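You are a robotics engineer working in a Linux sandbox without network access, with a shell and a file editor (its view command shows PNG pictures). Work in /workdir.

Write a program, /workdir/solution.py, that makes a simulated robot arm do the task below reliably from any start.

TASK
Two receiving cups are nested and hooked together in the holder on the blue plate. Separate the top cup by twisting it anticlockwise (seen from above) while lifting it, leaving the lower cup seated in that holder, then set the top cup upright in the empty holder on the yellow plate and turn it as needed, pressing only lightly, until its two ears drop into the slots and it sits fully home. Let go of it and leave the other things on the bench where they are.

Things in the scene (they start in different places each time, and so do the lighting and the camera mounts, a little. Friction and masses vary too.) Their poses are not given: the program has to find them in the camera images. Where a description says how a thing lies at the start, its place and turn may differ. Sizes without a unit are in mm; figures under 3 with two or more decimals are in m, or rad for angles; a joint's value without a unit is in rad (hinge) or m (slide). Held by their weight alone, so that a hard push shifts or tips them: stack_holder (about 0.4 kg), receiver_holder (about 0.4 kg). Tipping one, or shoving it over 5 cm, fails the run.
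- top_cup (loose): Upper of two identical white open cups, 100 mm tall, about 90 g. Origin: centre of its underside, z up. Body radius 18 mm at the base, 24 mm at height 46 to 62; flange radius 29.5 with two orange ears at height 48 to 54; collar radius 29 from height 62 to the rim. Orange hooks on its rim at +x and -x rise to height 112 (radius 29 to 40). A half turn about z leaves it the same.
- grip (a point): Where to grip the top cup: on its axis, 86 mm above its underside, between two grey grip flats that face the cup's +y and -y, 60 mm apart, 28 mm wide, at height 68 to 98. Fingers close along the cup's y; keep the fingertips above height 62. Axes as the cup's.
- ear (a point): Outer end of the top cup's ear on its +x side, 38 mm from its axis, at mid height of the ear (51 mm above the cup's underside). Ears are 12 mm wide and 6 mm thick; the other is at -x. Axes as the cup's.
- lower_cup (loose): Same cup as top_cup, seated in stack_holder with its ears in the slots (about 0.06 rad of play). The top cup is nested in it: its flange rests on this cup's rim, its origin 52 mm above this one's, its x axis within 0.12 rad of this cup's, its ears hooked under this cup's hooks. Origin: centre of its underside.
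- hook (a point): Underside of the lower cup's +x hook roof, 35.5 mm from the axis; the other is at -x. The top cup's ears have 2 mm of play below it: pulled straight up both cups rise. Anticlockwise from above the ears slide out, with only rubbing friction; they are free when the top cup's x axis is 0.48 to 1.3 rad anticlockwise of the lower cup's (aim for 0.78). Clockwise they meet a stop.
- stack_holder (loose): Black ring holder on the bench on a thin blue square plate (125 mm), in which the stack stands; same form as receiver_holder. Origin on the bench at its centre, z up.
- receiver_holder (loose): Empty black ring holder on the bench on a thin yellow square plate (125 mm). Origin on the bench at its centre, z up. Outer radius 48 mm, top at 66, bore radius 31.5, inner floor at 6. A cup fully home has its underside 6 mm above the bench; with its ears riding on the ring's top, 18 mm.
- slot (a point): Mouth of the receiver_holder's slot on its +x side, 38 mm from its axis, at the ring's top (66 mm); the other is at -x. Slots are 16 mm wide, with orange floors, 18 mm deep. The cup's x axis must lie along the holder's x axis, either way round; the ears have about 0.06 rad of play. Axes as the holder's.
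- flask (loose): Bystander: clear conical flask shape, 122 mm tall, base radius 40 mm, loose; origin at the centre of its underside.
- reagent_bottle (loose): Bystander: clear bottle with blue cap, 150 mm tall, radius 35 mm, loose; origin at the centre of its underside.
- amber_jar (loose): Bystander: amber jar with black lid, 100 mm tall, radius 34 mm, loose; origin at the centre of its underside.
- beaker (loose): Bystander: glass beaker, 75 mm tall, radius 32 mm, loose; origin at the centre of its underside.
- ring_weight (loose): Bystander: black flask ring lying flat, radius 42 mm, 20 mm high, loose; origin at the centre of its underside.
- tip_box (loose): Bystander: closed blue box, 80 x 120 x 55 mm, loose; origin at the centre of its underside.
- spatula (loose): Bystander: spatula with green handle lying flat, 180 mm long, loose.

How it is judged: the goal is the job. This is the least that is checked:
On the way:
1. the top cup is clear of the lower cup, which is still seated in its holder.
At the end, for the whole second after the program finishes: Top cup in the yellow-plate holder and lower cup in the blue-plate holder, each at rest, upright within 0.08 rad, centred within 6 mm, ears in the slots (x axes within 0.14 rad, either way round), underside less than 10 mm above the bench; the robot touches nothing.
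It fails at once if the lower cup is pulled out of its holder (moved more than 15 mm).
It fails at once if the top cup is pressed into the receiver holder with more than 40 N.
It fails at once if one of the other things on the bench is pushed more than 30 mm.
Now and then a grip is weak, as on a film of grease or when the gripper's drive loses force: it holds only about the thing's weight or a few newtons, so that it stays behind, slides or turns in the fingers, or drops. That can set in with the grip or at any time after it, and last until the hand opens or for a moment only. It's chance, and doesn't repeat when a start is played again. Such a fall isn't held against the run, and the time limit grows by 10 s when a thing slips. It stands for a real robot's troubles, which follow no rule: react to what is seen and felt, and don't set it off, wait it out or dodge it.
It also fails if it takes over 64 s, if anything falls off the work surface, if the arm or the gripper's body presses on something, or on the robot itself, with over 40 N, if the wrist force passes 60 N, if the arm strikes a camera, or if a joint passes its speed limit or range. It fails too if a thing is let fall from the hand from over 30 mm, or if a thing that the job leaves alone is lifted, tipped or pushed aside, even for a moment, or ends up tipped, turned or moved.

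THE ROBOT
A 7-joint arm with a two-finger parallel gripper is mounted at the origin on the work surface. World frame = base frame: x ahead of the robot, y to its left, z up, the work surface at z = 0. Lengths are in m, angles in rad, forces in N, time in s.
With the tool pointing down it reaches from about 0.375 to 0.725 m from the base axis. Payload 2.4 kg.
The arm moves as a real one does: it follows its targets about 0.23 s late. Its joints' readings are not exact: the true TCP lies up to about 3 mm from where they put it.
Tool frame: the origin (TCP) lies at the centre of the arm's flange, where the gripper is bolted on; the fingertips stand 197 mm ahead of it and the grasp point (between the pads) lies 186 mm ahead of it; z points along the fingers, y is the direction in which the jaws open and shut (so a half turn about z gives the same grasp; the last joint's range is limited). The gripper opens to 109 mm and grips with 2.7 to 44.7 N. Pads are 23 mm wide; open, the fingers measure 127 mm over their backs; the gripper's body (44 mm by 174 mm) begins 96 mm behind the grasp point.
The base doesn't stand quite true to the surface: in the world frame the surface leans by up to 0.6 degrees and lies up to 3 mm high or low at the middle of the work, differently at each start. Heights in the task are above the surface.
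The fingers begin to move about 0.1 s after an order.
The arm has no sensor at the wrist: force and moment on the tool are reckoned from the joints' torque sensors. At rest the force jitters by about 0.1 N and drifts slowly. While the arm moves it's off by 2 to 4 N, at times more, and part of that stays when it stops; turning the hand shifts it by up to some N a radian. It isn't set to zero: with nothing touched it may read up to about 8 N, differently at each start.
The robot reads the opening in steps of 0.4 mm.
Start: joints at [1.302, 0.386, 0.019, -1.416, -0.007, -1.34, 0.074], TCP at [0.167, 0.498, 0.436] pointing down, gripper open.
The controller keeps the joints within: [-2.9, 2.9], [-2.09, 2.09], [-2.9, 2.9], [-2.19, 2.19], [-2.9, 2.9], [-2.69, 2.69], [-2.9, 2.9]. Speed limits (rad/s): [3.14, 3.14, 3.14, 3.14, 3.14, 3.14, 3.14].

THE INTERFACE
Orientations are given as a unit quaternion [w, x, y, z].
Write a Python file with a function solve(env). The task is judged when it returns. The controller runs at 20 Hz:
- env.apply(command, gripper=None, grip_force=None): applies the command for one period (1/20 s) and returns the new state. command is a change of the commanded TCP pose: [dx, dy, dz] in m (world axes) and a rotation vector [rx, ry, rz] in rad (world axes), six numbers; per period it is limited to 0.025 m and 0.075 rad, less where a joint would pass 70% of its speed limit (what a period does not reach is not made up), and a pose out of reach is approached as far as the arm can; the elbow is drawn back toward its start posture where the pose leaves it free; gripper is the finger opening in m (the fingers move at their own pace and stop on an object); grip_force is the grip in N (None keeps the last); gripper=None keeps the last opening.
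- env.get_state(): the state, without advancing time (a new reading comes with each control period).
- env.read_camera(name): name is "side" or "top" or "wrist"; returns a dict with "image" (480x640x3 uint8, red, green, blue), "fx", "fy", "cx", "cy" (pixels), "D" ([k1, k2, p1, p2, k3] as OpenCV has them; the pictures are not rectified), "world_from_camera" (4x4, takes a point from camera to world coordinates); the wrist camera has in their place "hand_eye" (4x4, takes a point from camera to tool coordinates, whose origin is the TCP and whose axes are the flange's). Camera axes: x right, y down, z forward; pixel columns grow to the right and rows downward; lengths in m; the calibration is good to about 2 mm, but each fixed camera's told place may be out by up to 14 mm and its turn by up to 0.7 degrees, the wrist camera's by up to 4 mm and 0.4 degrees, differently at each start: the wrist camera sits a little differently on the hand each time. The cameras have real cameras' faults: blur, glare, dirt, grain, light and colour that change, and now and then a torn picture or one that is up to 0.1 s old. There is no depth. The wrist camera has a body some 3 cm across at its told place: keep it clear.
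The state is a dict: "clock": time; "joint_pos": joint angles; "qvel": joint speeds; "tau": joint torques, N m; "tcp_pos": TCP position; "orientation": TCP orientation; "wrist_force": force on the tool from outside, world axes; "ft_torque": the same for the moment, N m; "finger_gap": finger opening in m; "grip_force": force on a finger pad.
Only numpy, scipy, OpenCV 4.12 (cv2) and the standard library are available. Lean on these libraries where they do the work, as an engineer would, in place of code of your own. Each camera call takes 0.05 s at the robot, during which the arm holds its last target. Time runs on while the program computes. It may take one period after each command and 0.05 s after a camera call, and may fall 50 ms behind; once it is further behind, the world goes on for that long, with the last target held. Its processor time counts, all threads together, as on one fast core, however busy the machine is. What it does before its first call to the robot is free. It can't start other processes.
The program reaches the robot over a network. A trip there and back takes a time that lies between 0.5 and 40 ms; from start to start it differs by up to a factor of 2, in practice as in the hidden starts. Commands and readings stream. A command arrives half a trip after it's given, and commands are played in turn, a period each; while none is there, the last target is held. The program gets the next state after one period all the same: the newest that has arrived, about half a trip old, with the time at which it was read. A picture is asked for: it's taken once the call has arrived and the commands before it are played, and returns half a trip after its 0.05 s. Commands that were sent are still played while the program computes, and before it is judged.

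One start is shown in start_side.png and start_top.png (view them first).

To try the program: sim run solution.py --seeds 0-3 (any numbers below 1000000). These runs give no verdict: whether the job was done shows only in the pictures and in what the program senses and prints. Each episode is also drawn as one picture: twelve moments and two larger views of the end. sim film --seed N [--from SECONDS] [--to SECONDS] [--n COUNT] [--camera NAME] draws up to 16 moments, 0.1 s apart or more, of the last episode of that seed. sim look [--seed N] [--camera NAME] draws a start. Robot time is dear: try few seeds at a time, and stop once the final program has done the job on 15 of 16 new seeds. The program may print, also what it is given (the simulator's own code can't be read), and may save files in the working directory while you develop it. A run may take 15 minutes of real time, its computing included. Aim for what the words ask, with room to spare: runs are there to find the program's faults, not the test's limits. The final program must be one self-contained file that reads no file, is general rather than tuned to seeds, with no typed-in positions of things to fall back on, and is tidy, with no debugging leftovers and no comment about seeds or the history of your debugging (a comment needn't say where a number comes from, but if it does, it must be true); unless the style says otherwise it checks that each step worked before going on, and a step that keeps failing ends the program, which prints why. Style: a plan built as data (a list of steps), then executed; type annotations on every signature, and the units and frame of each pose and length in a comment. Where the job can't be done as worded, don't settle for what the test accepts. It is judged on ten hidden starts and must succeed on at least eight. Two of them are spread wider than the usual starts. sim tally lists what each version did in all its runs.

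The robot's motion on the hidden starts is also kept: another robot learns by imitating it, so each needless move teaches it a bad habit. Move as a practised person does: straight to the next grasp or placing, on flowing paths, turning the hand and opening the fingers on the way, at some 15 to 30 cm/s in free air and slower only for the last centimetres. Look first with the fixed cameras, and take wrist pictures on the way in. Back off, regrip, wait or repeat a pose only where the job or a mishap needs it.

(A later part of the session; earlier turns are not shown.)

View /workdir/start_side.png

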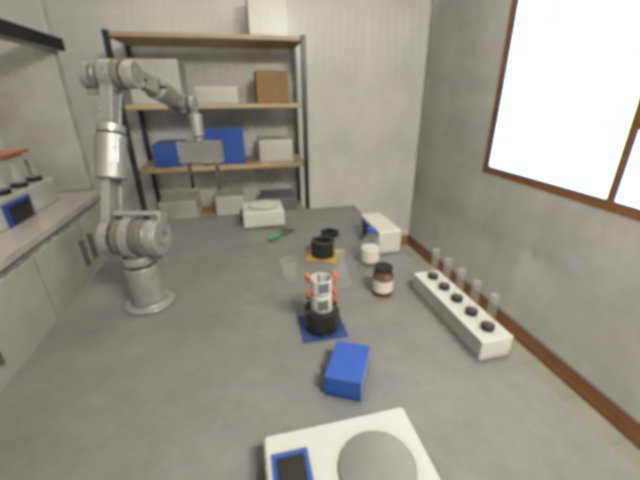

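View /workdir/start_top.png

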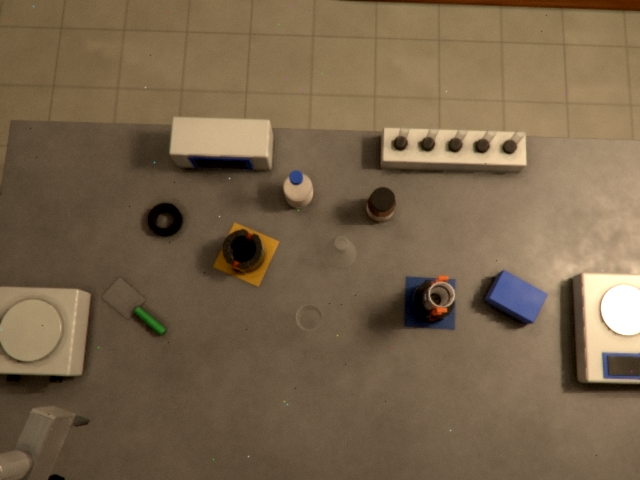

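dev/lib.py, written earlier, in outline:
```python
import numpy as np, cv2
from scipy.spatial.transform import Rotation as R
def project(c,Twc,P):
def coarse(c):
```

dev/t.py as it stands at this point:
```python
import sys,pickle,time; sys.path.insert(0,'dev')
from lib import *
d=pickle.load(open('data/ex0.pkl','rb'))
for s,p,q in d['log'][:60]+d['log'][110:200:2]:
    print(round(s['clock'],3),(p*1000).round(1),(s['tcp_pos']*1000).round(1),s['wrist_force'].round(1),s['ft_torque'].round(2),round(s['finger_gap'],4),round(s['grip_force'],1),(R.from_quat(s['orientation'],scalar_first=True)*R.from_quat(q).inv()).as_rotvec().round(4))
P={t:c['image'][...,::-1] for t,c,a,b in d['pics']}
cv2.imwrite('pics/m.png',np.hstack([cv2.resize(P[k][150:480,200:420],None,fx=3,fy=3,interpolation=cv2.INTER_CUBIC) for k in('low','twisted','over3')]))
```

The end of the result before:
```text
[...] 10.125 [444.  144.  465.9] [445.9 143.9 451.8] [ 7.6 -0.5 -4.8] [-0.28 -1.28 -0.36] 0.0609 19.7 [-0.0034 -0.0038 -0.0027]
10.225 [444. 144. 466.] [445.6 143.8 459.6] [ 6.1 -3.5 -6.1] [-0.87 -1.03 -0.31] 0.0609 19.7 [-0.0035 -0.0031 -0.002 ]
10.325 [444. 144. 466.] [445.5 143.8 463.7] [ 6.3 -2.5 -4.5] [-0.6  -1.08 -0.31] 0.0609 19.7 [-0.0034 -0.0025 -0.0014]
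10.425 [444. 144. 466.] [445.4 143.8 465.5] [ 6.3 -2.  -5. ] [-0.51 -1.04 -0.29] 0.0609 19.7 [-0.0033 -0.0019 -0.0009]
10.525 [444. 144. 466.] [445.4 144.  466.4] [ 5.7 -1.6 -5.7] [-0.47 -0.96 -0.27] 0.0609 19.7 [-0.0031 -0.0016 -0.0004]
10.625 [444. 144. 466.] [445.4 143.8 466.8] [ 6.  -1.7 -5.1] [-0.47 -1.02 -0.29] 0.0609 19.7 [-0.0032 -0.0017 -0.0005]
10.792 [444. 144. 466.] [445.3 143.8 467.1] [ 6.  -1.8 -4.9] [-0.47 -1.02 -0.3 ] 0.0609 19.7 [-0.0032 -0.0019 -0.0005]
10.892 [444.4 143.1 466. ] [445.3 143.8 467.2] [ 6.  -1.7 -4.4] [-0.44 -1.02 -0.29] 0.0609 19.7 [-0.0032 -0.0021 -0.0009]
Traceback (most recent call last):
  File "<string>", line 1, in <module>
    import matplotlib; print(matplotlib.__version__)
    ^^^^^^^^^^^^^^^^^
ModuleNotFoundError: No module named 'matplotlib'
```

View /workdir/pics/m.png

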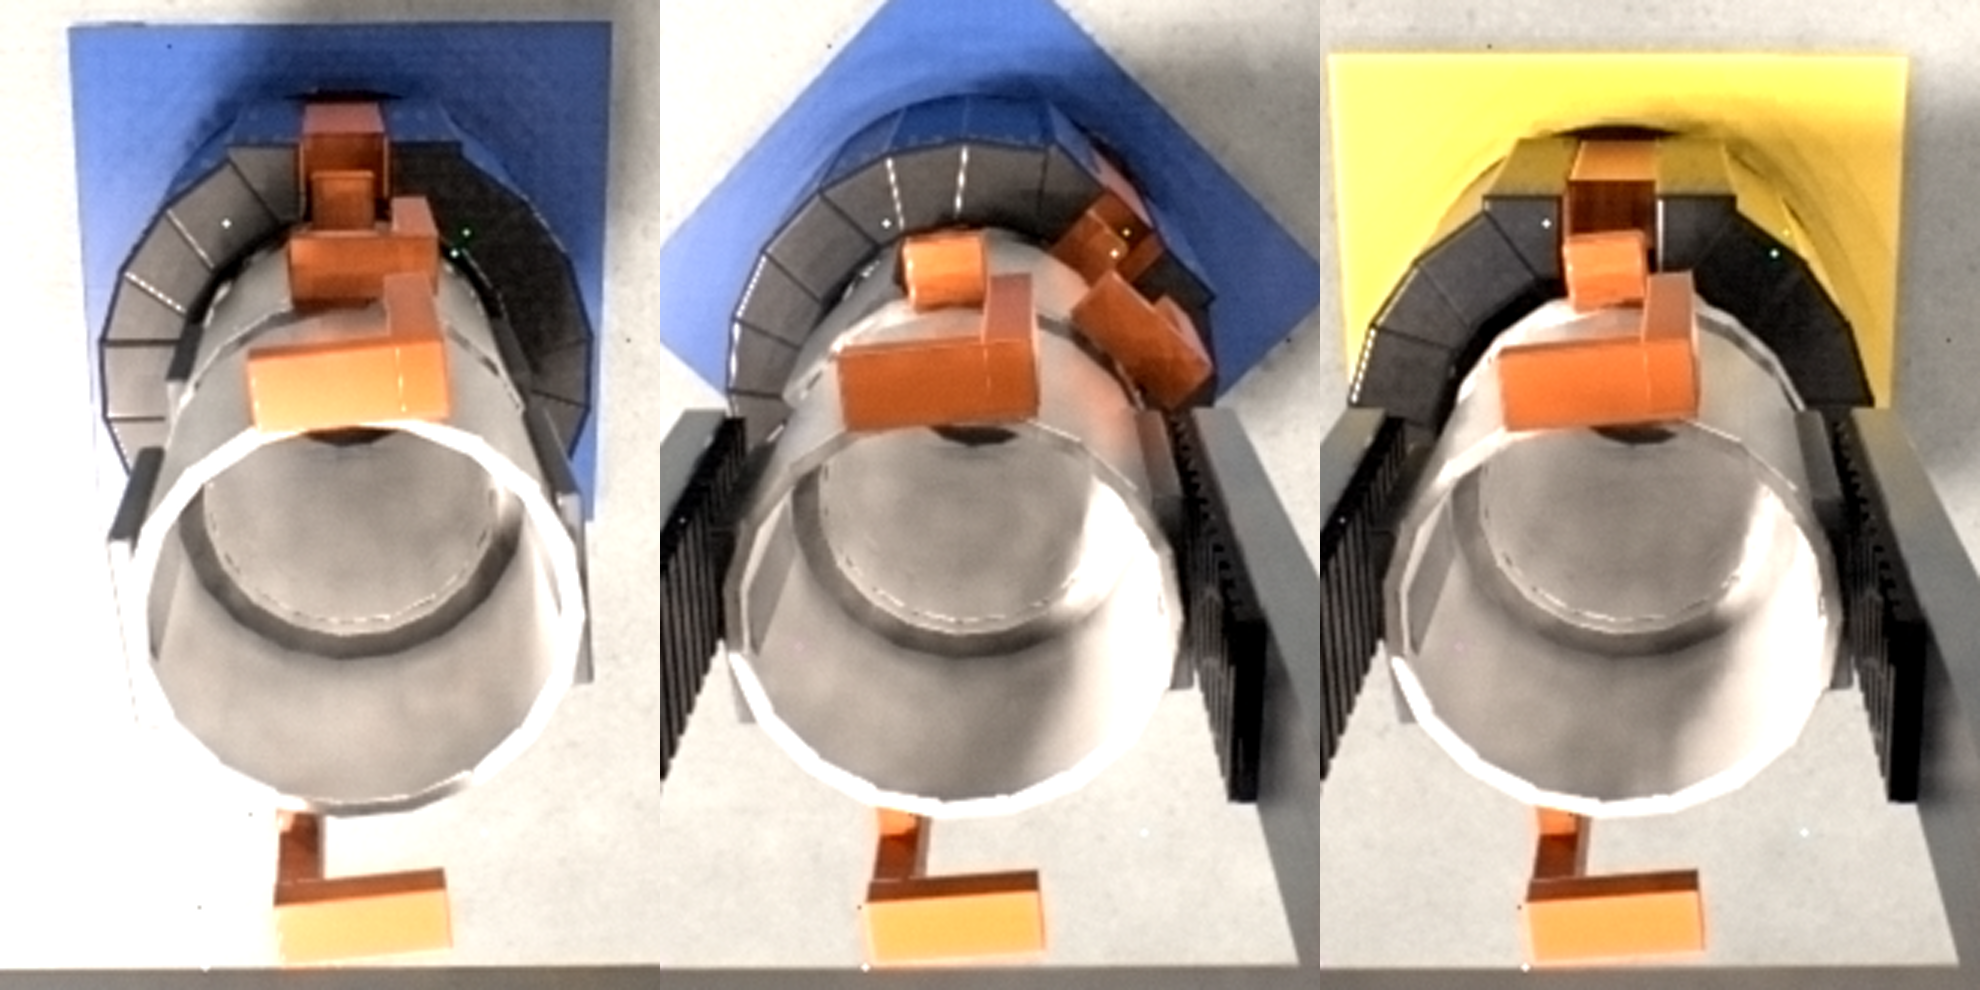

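```bash
cd /workdir; cat > dev/t.py <<'E'
import sys,pickle,time; sys.path.insert(0,'dev')
from lib import *
ims=[pickle.load(open(f'data/probe{i}.pkl','rb'))['wrist']['image'][...,::-1] for i in range(12)]
cv2.imwrite('pics/m.png',np.vstack([np.hstack(ims[i:i+3]) for i in range(0,12,3)]))
d=pickle.load(open('data/ex0.pkl','rb'))
P={t:c['image'][...,::-1] for t,c,a,b in d['pics']}
g=lambda im:cv2.resize((255*(im/255.)**.6).astype('u1'),None,fx=5,fy=5,interpolation=cv2.INTER_CUBIC)
cv2.imwrite('pics/m2.png',np.hstack([g(P['hi'][270:440,60:200]),g(P['hi'][270:440,410:550])]))
# response identification
from scipy.optimize import least_squares
from scipy.signal import lsim
L=d['log']; t=np.array([s['clock'] for s,p,q in L]); c=np.array([p for s,p,q in L]); m=np.array([s['tcp_pos'] for s,p,q in L])
tt=np.arange(0,t[-1]+.1,.005)
tk=np.c_[t-.0499,t].ravel(); ck=np.stack([np.vstack([c[:1],c[:-1]]),c],1).reshape(-1,3)
def res(x):
    o=[]
    for k in range(3):
        u=np.interp(tt-x[0],tk,ck[:,k])-c[0,k]
        y=lsim(([1],np.polymul([x[1],1],[x[2],1])),u,tt)[1]+c[0,k]
        e=np.interp(t,tt,y)-m[:,k]; o.append(e-np.median(e))
    return np.concatenate(o)*1e3
r=least_squares(res,[.1,.08,.04],diff_step=.02); print(r.x,r.fun.std(),abs(r.fun).max())
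E
python3 dev/t.py
```

View /workdir/pics/m.png

View /workdir/pics/m2.png

```text
[0.07413397 0.10168458 0.0497015 ] 0.6262628534457699 2.7302500827035283
```

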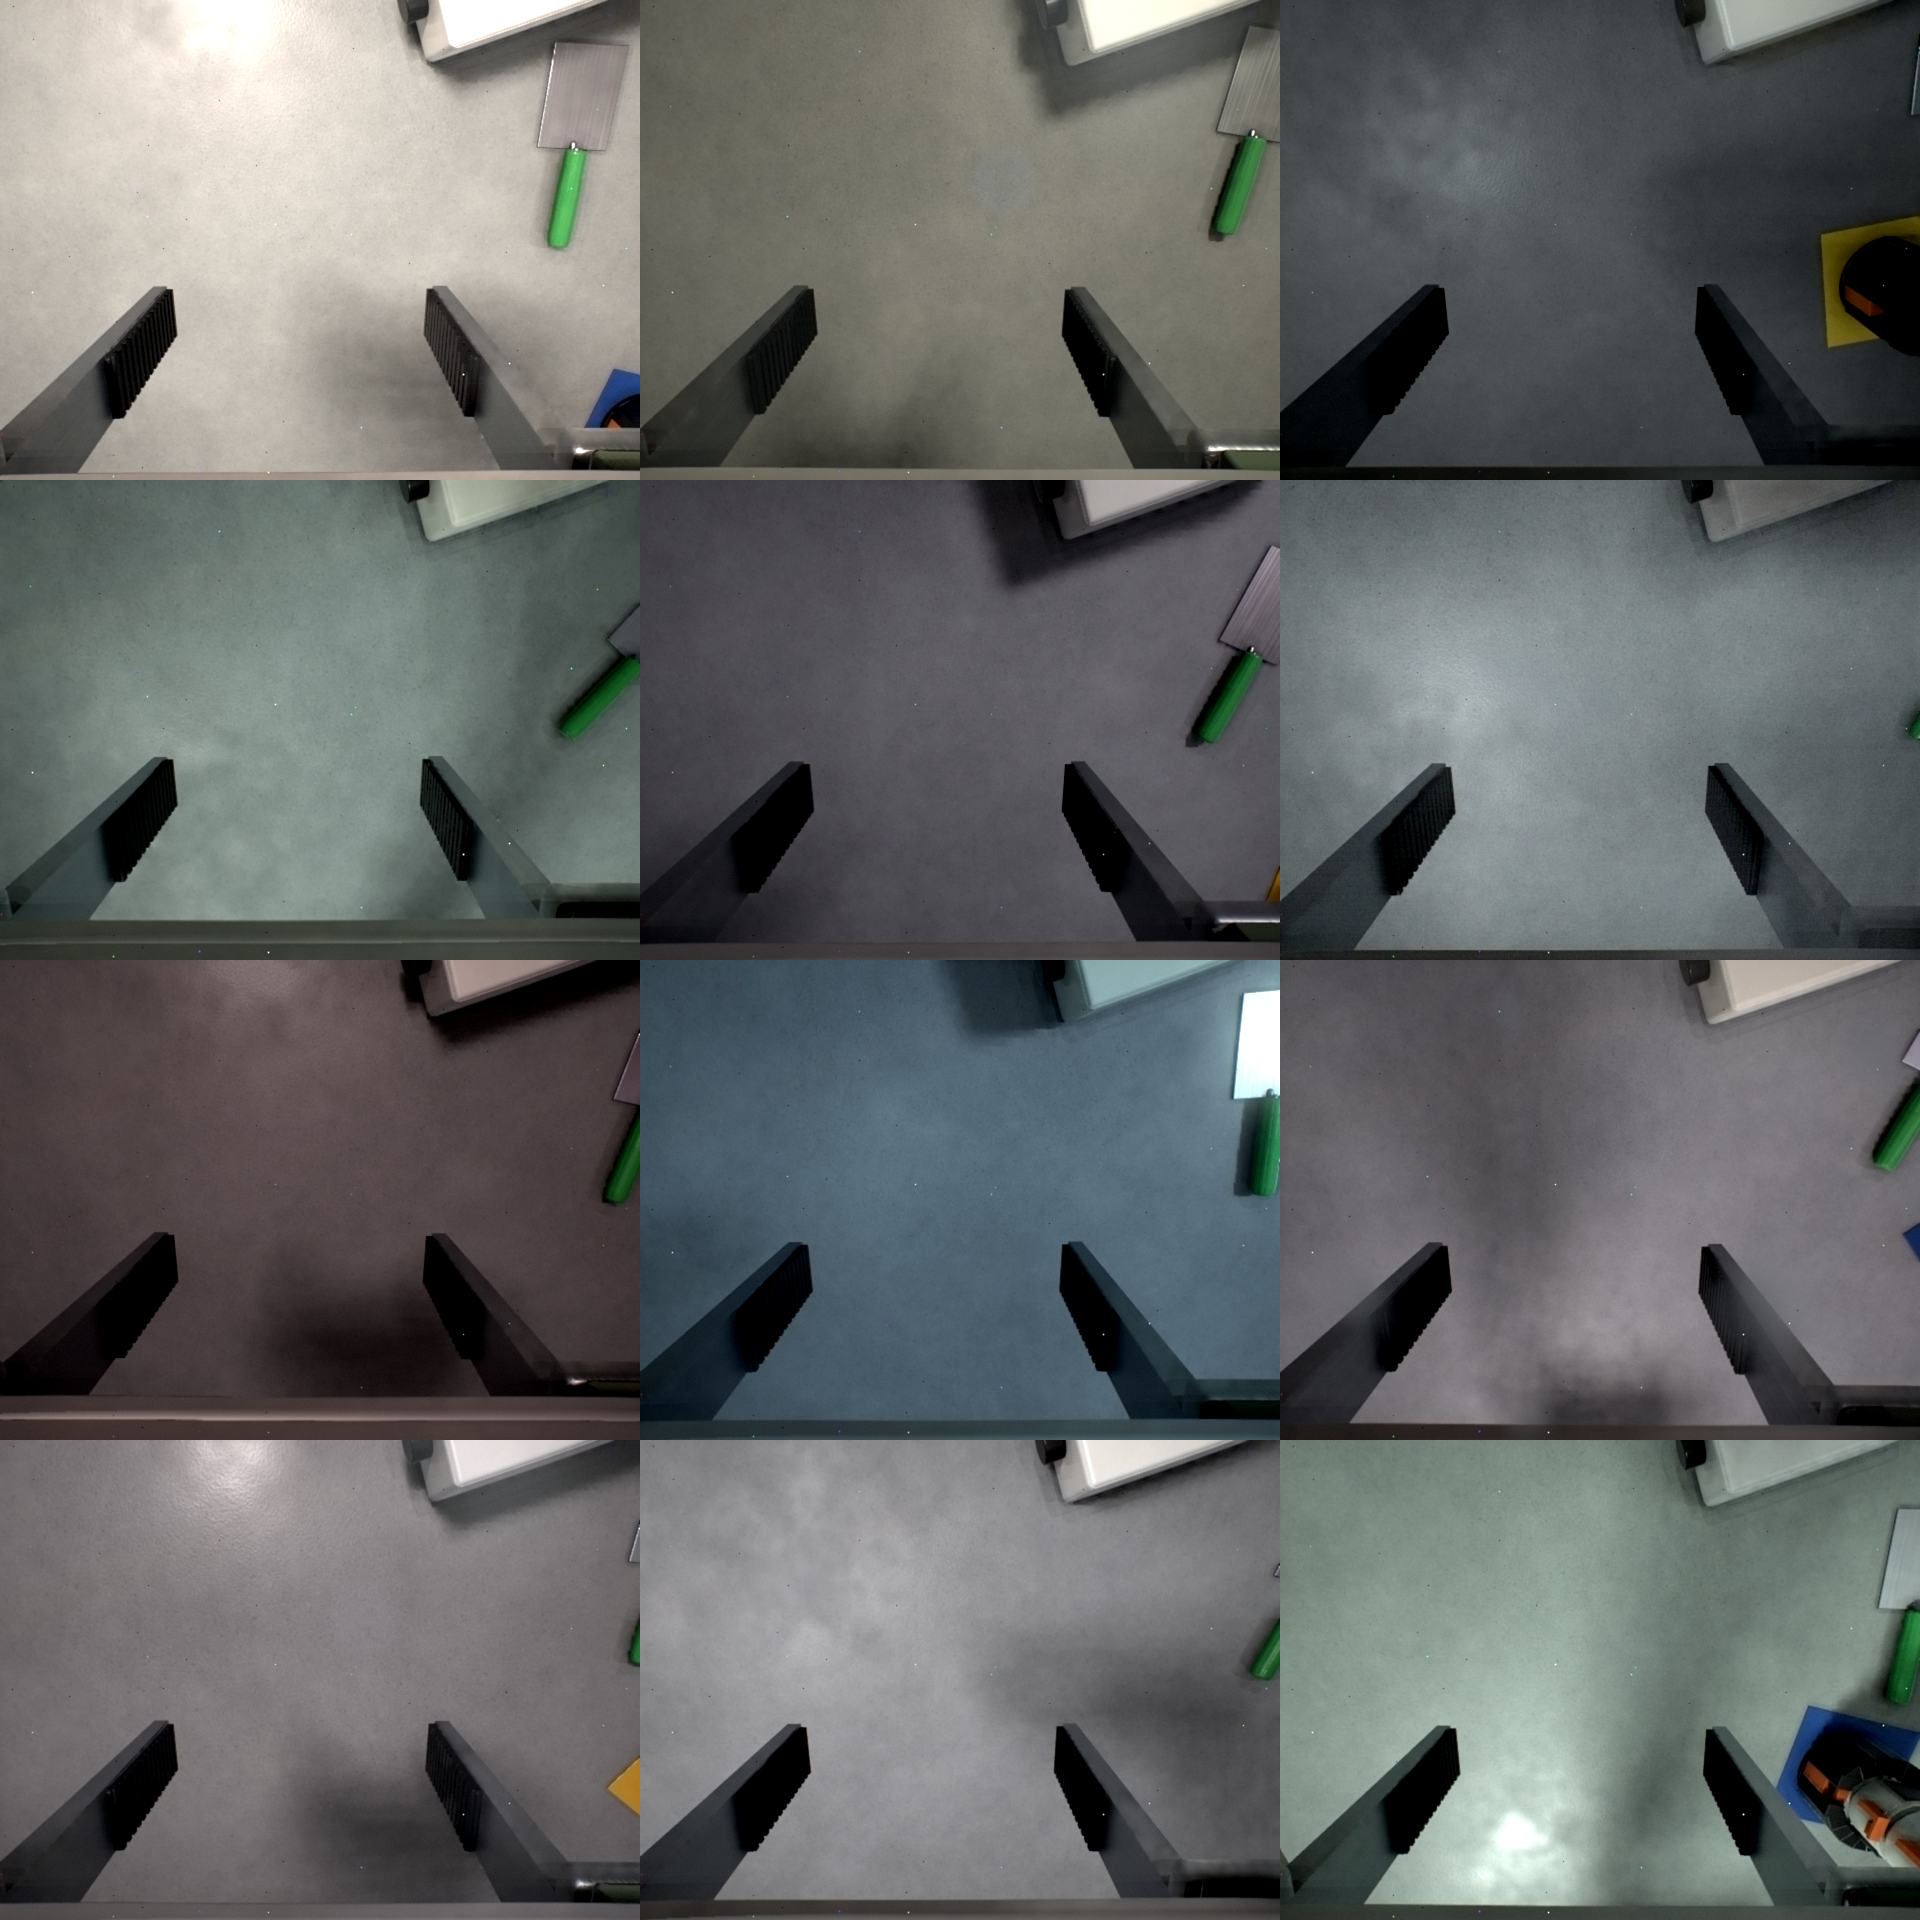

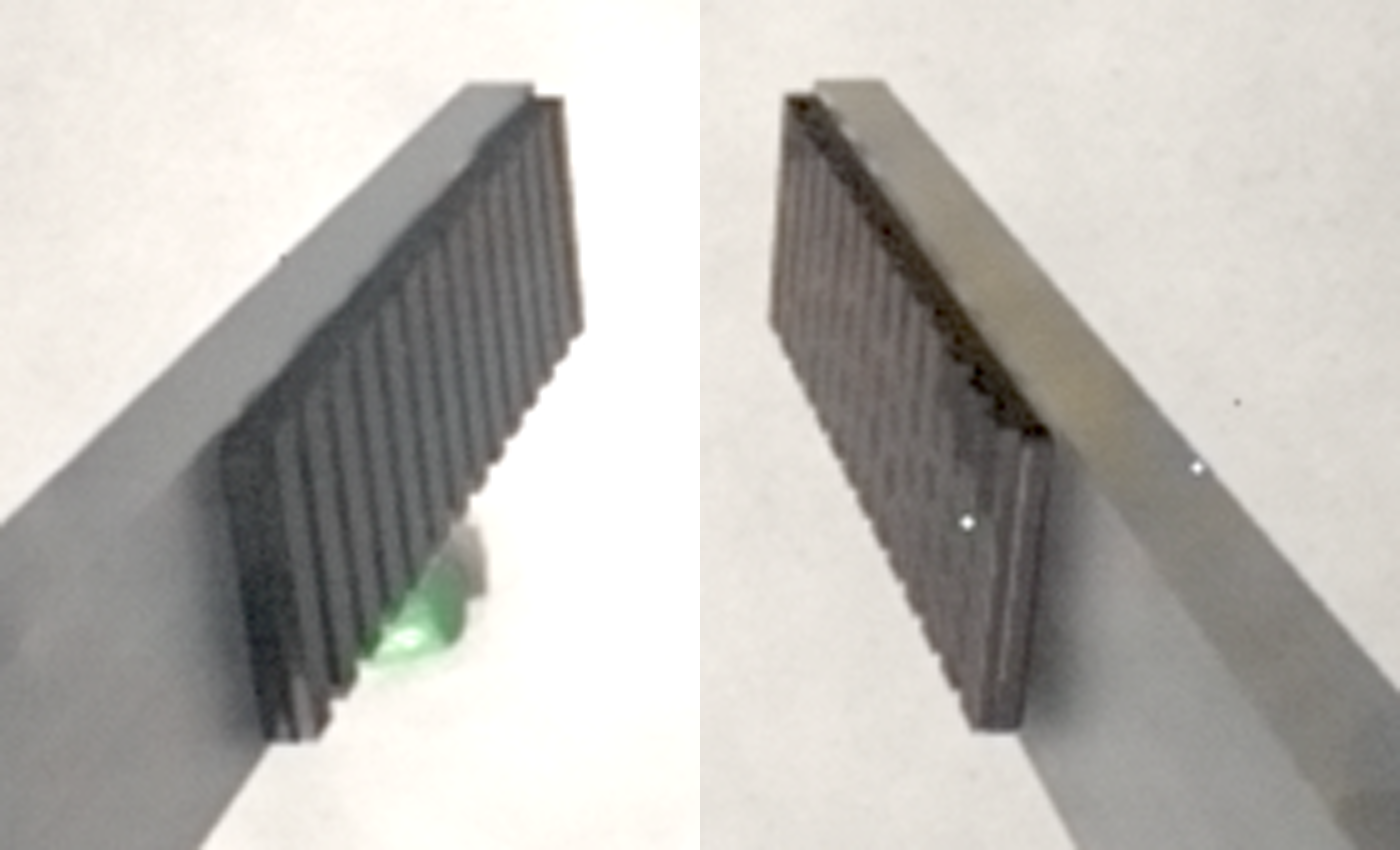

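```bash
cd /workdir; cat > dev/vis.py <<'E'
from __future__ import annotations

import itertools
from dataclasses import dataclass
from typing import Any, Callable, Sequence

import cv2
import numpy as np
from scipy.optimize import least_squares
from scipy.spatial.transform import Rotation

Array = np.ndarray
cv2.setNumThreads(1)

def pose(x=0., y=0., z=0., yaw=0., pitch=0., roll=0.):
    out = np.eye(4)
    out[:3, :3] = Rotation.from_euler("ZYX", [yaw, pitch, roll]).as_matrix()
    out[:3, 3] = x, y, z
    return out

def nudge(step):
    out = np.eye(4)
    out[:3, :3] = cv2.Rodrigues(step[3:])[0]
    out[:3, 3] = step[:3]
    return out

def moved(frame, points):
    return points @ frame[..., :3, :3].swapaxes(-1, -2) + frame[..., None, :3, 3]

inv=np.linalg.inv

class View:
    def __init__(self, shot, camera):
        self.shot, self.camera = shot, camera
        image = cv2.GaussianBlur(shot["image"], (0, 0), 0.8).astype(np.float32)
        self.rgb = image
        self.grey = np.median(image[::8, ::8].reshape(-1, 3), axis=0)
    def project(self, points):
        local = moved(inv(self.camera), points)
        xy = local[..., :2] / local[..., 2:]
        r2 = (xy * xy).sum(-1, keepdims=True)
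        s = self.shot
        return xy * (1 + s["D"][0] * r2 + s["D"][1] * r2 * r2) * (s["fx"], s["fy"]) + (s["cx"], s["cy"])
    def sample(self, pixels):
        return cv2.remap(self.rgb, pixels.astype(np.float32), None, cv2.INTER_LINEAR, borderMode=cv2.BORDER_REPLICATE) / self.grey

class Model:
    def __init__(self, boxes, colour, spacing, hidden=None):
        self.colour=np.array(colour); self.hidden=hidden
        self.to_box=np.array([inv(f) for f,_ in boxes]); self.half=np.array([h for _,h in boxes])
        rows=[]
        for index,(frame,half) in enumerate(boxes):
            for a,b,c in itertools.permutations(range(3)):
                count=int(2*half[c]/spacing)
                for sa,sb,t in itertools.product((1,-1),(1,-1),(np.arange(count)-(count-1)/2)*spacing):
                    na,nb=sa*frame[:3,a],sb*frame[:3,b]
                    rows.append([*(frame[:3,3]+na*half[a]+nb*half[b]+t*frame[:3,c]),*na,*nb,index])
        rows=np.array(rows)
        self.points,self.face,self.other,self.owner=rows[:,:3],rows[:,3:6],rows[:,6:9],rows[:,9].astype(int)
    def outline(self, eye):
        ray=self.points-eye
        keep=np.flatnonzero(((ray*self.face).sum(1)<0)&((ray*self.other).sum(1)>0))
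        points=self.points[keep]
        start=moved(self.to_box,eye[None]); way=moved(self.to_box,points)-start+1e-12
        half=self.half[:,None]+.0007
        t0,t1=(-half-start)/way,(half-start)/way
        hit=np.minimum(t0,t1).max(2)<np.maximum(t0,t1).min(2)
        hit[self.owner[keep],np.arange(len(keep))]=False
        clear=~hit.any(0)
        if self.hidden:
            toward=eye-points; toward/=np.linalg.norm(toward,axis=1,keepdims=True)
            clear&=~self.hidden(points[:,None]+toward[:,None]*np.arange(.002,.1,.004)[:,None]).any(1)
        keep=keep[clear]
        return self.points[keep],np.cross(self.face[keep],self.other[keep])

def match(view, model, T, reach):
    points,tangents=model.outline(moved(inv(T),view.camera[None,:3,3])[0])
    px=view.project(moved(T,points)); along=view.project(moved(T,points+1e-4*tangents))-px
    normal=along[:,::-1]*(-1,1)/np.linalg.norm(along,axis=1,keepdims=True)
    ok=(px>3).all(1)&(px<(636,476)).all(1)
    points,px,normal=points[ok],px[ok],normal[ok]
    offs=np.arange(-reach-2,reach+3)
    prof=view.sample(px[:,None]+normal[:,None]*offs[:,None])@model.colour
    drop=prof[:,:-2]-prof[:,2:]
    best=(drop[:,1:-1]*(1-.5*(offs[2:-2]/reach)**2)).argmax(1)+1
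    a,b,c=(drop[np.arange(len(px)),best+k] for k in(-1,0,1))
    good=(b>max(.04,.3*np.percentile(b,75)))&(b>=a)&(b>=c)
    shift=offs[best+1]+.5*(a-c)/np.minimum(a-2*b+c,-1e-6)
    return points[good],(px+normal*shift[:,None])[good],normal[good],len(px)

def fit(view, model, guess, sigma, reaches):
    sigma=np.array(sigma,float); x=np.zeros(6)
    for reach in reaches:
        P,q,n,total=match(view,model,guess@nudge(x*sigma),reach)
        def res(x): return ((view.project(moved(guess@nudge(x*sigma),P))-q)*n).sum(1)
        for scale in (reach/2,reach/4,reach/6):
            r=res(x); w=1/(1+(r/max(scale,.7))**2)**.5
            x=least_squares(lambda x:np.r_[res(x)*w,x],x,method='lm',max_nfev=14).x
    r=res(x)
    return guess@nudge(x*sigma),(abs(r)<1).sum()/total,(P,q,n,r)

def box(x,y,z,yaw=0.):
    lim=np.array([x,y,z])/1000
    return pose(yaw=yaw)@pose(*lim.mean(1)),(lim[:,1]-lim[:,0])/2
def in_cup(p):
    return (np.hypot(p[...,0],p[...,1])<np.interp(p[...,2],[0,.046,.048],[.018,.024,.0295]))&(p[...,2]>0)&(p[...,2]<.1)
def cup_model(g):
    B=[]
    for t in(0,np.pi):
        B+=[box((g[0],g[1]),(g[2],g[3]),(g[9],112),t+g[4]),box((g[5],g[1]),(g[2],g[6]),(g[7],112),t+g[4]),box((29,38),(-6,6),(48,54),t)]
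    return Model(B,(1,-.6,-.4),.001,in_cup)
def plate_model(col,h=2.):
    return Model([box((-62.5,62.5),(-62.5,62.5),(0,h))],col,.003,lambda p:(np.hypot(p[...,0],p[...,1])<.05)&(p[...,2]<.066))
def tool_of(s):
    T=np.eye(4); T[:3,:3]=Rotation.from_quat(s['orientation'],scalar_first=True).as_matrix(); T[:3,3]=s['tcp_pos']; return T
def draw(view,model,T,info,crop=(150,480,200,420),k=4):
    y0,y1,x0,x1=crop
    im=cv2.resize(view.shot['image'][y0:y1,x0:x1,::-1],None,fx=k,fy=k,interpolation=cv2.INTER_CUBIC)
    for m,t,i in zip(model,T,info):
        P,_=m.outline(moved(inv(t),view.camera[None,:3,3])[0])
        for p in view.project(moved(t,P)): cv2.circle(im,tuple(((p-(x0,y0)+.5)*k).astype(int).tolist()),2,(0,255,0),-1)
        if i is not None:
          for p in i[1]: cv2.circle(im,tuple(((p-(x0,y0)+.5)*k).astype(int).tolist()),1,(255,0,0),-1)
    return im
def vec(T): return np.r_[T[:3,3]*1000,Rotation.from_matrix(T[:3,:3]).as_euler('ZYX')].round(3)
np.set_printoptions(suppress=True,linewidth=170)
E
cat > dev/t.py <<'E'
import sys,pickle,time; sys.path.insert(0,'dev')
from vis import *
d=pickle.load(open('data/ex0.pkl','rb'))
V={t:(View(c,tool_of(b)@c['hand_eye']),tool_of(b)) for t,c,a,b in d['pics']}
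g=[31,40,-10,13,-.06,29,-4,96,0,108]
cm=cup_model(g); ims=[]
for k in('low','twisted','over3'):
    v,T=V[k]; G=T@pose(-.001,0,.186+.086,0,0,np.pi)
    C,q,i=fit(v,cm,G,[.005,.005,.005,.01,.01,.02],(12,6,3)); print(k,vec(inv(G)@C),q)
    pm=plate_model((-1,0,1) if k!='over3' else (.5,.5,-1)); p=d['st'] if k!='over3' else d['rc']
    t=time.time();Pl,q,j=fit(v,pm,pose(p[0],p[1],0,p[2]),[.01,.01,.01,.002,.002,.1],(14,6,3)); print(vec(Pl),q,time.time()-t)
    ims.append(draw(v,[cm,pm],[C,Pl],[i,j],k=3))
cv2.imwrite('pics/m.png',np.hstack(ims))
E
python3 dev/t.py
```

View /workdir/pics/m.png

```text
low [ 3.203 -6.186  5.373  0.039 -0.013  0.011] 0.2328042328042328
[434.094 142.653   4.926  -0.565   0.      0.   ] 0.4796747967479675 0.07053279876708984
twisted [ 0.23   1.394  2.352  0.038 -0.004  0.008] 0.14754098360655737
[434.448 142.838   4.294  -0.575   0.      0.   ] 0.6181818181818182 0.06981015205383301
over3 [ 0.649  0.966  2.299  0.009 -0.008  0.012] 0.21311475409836064
[559.432 -90.257   1.947   0.316  -0.      0.   ] 0.28695652173913044 0.061789512634277344
```

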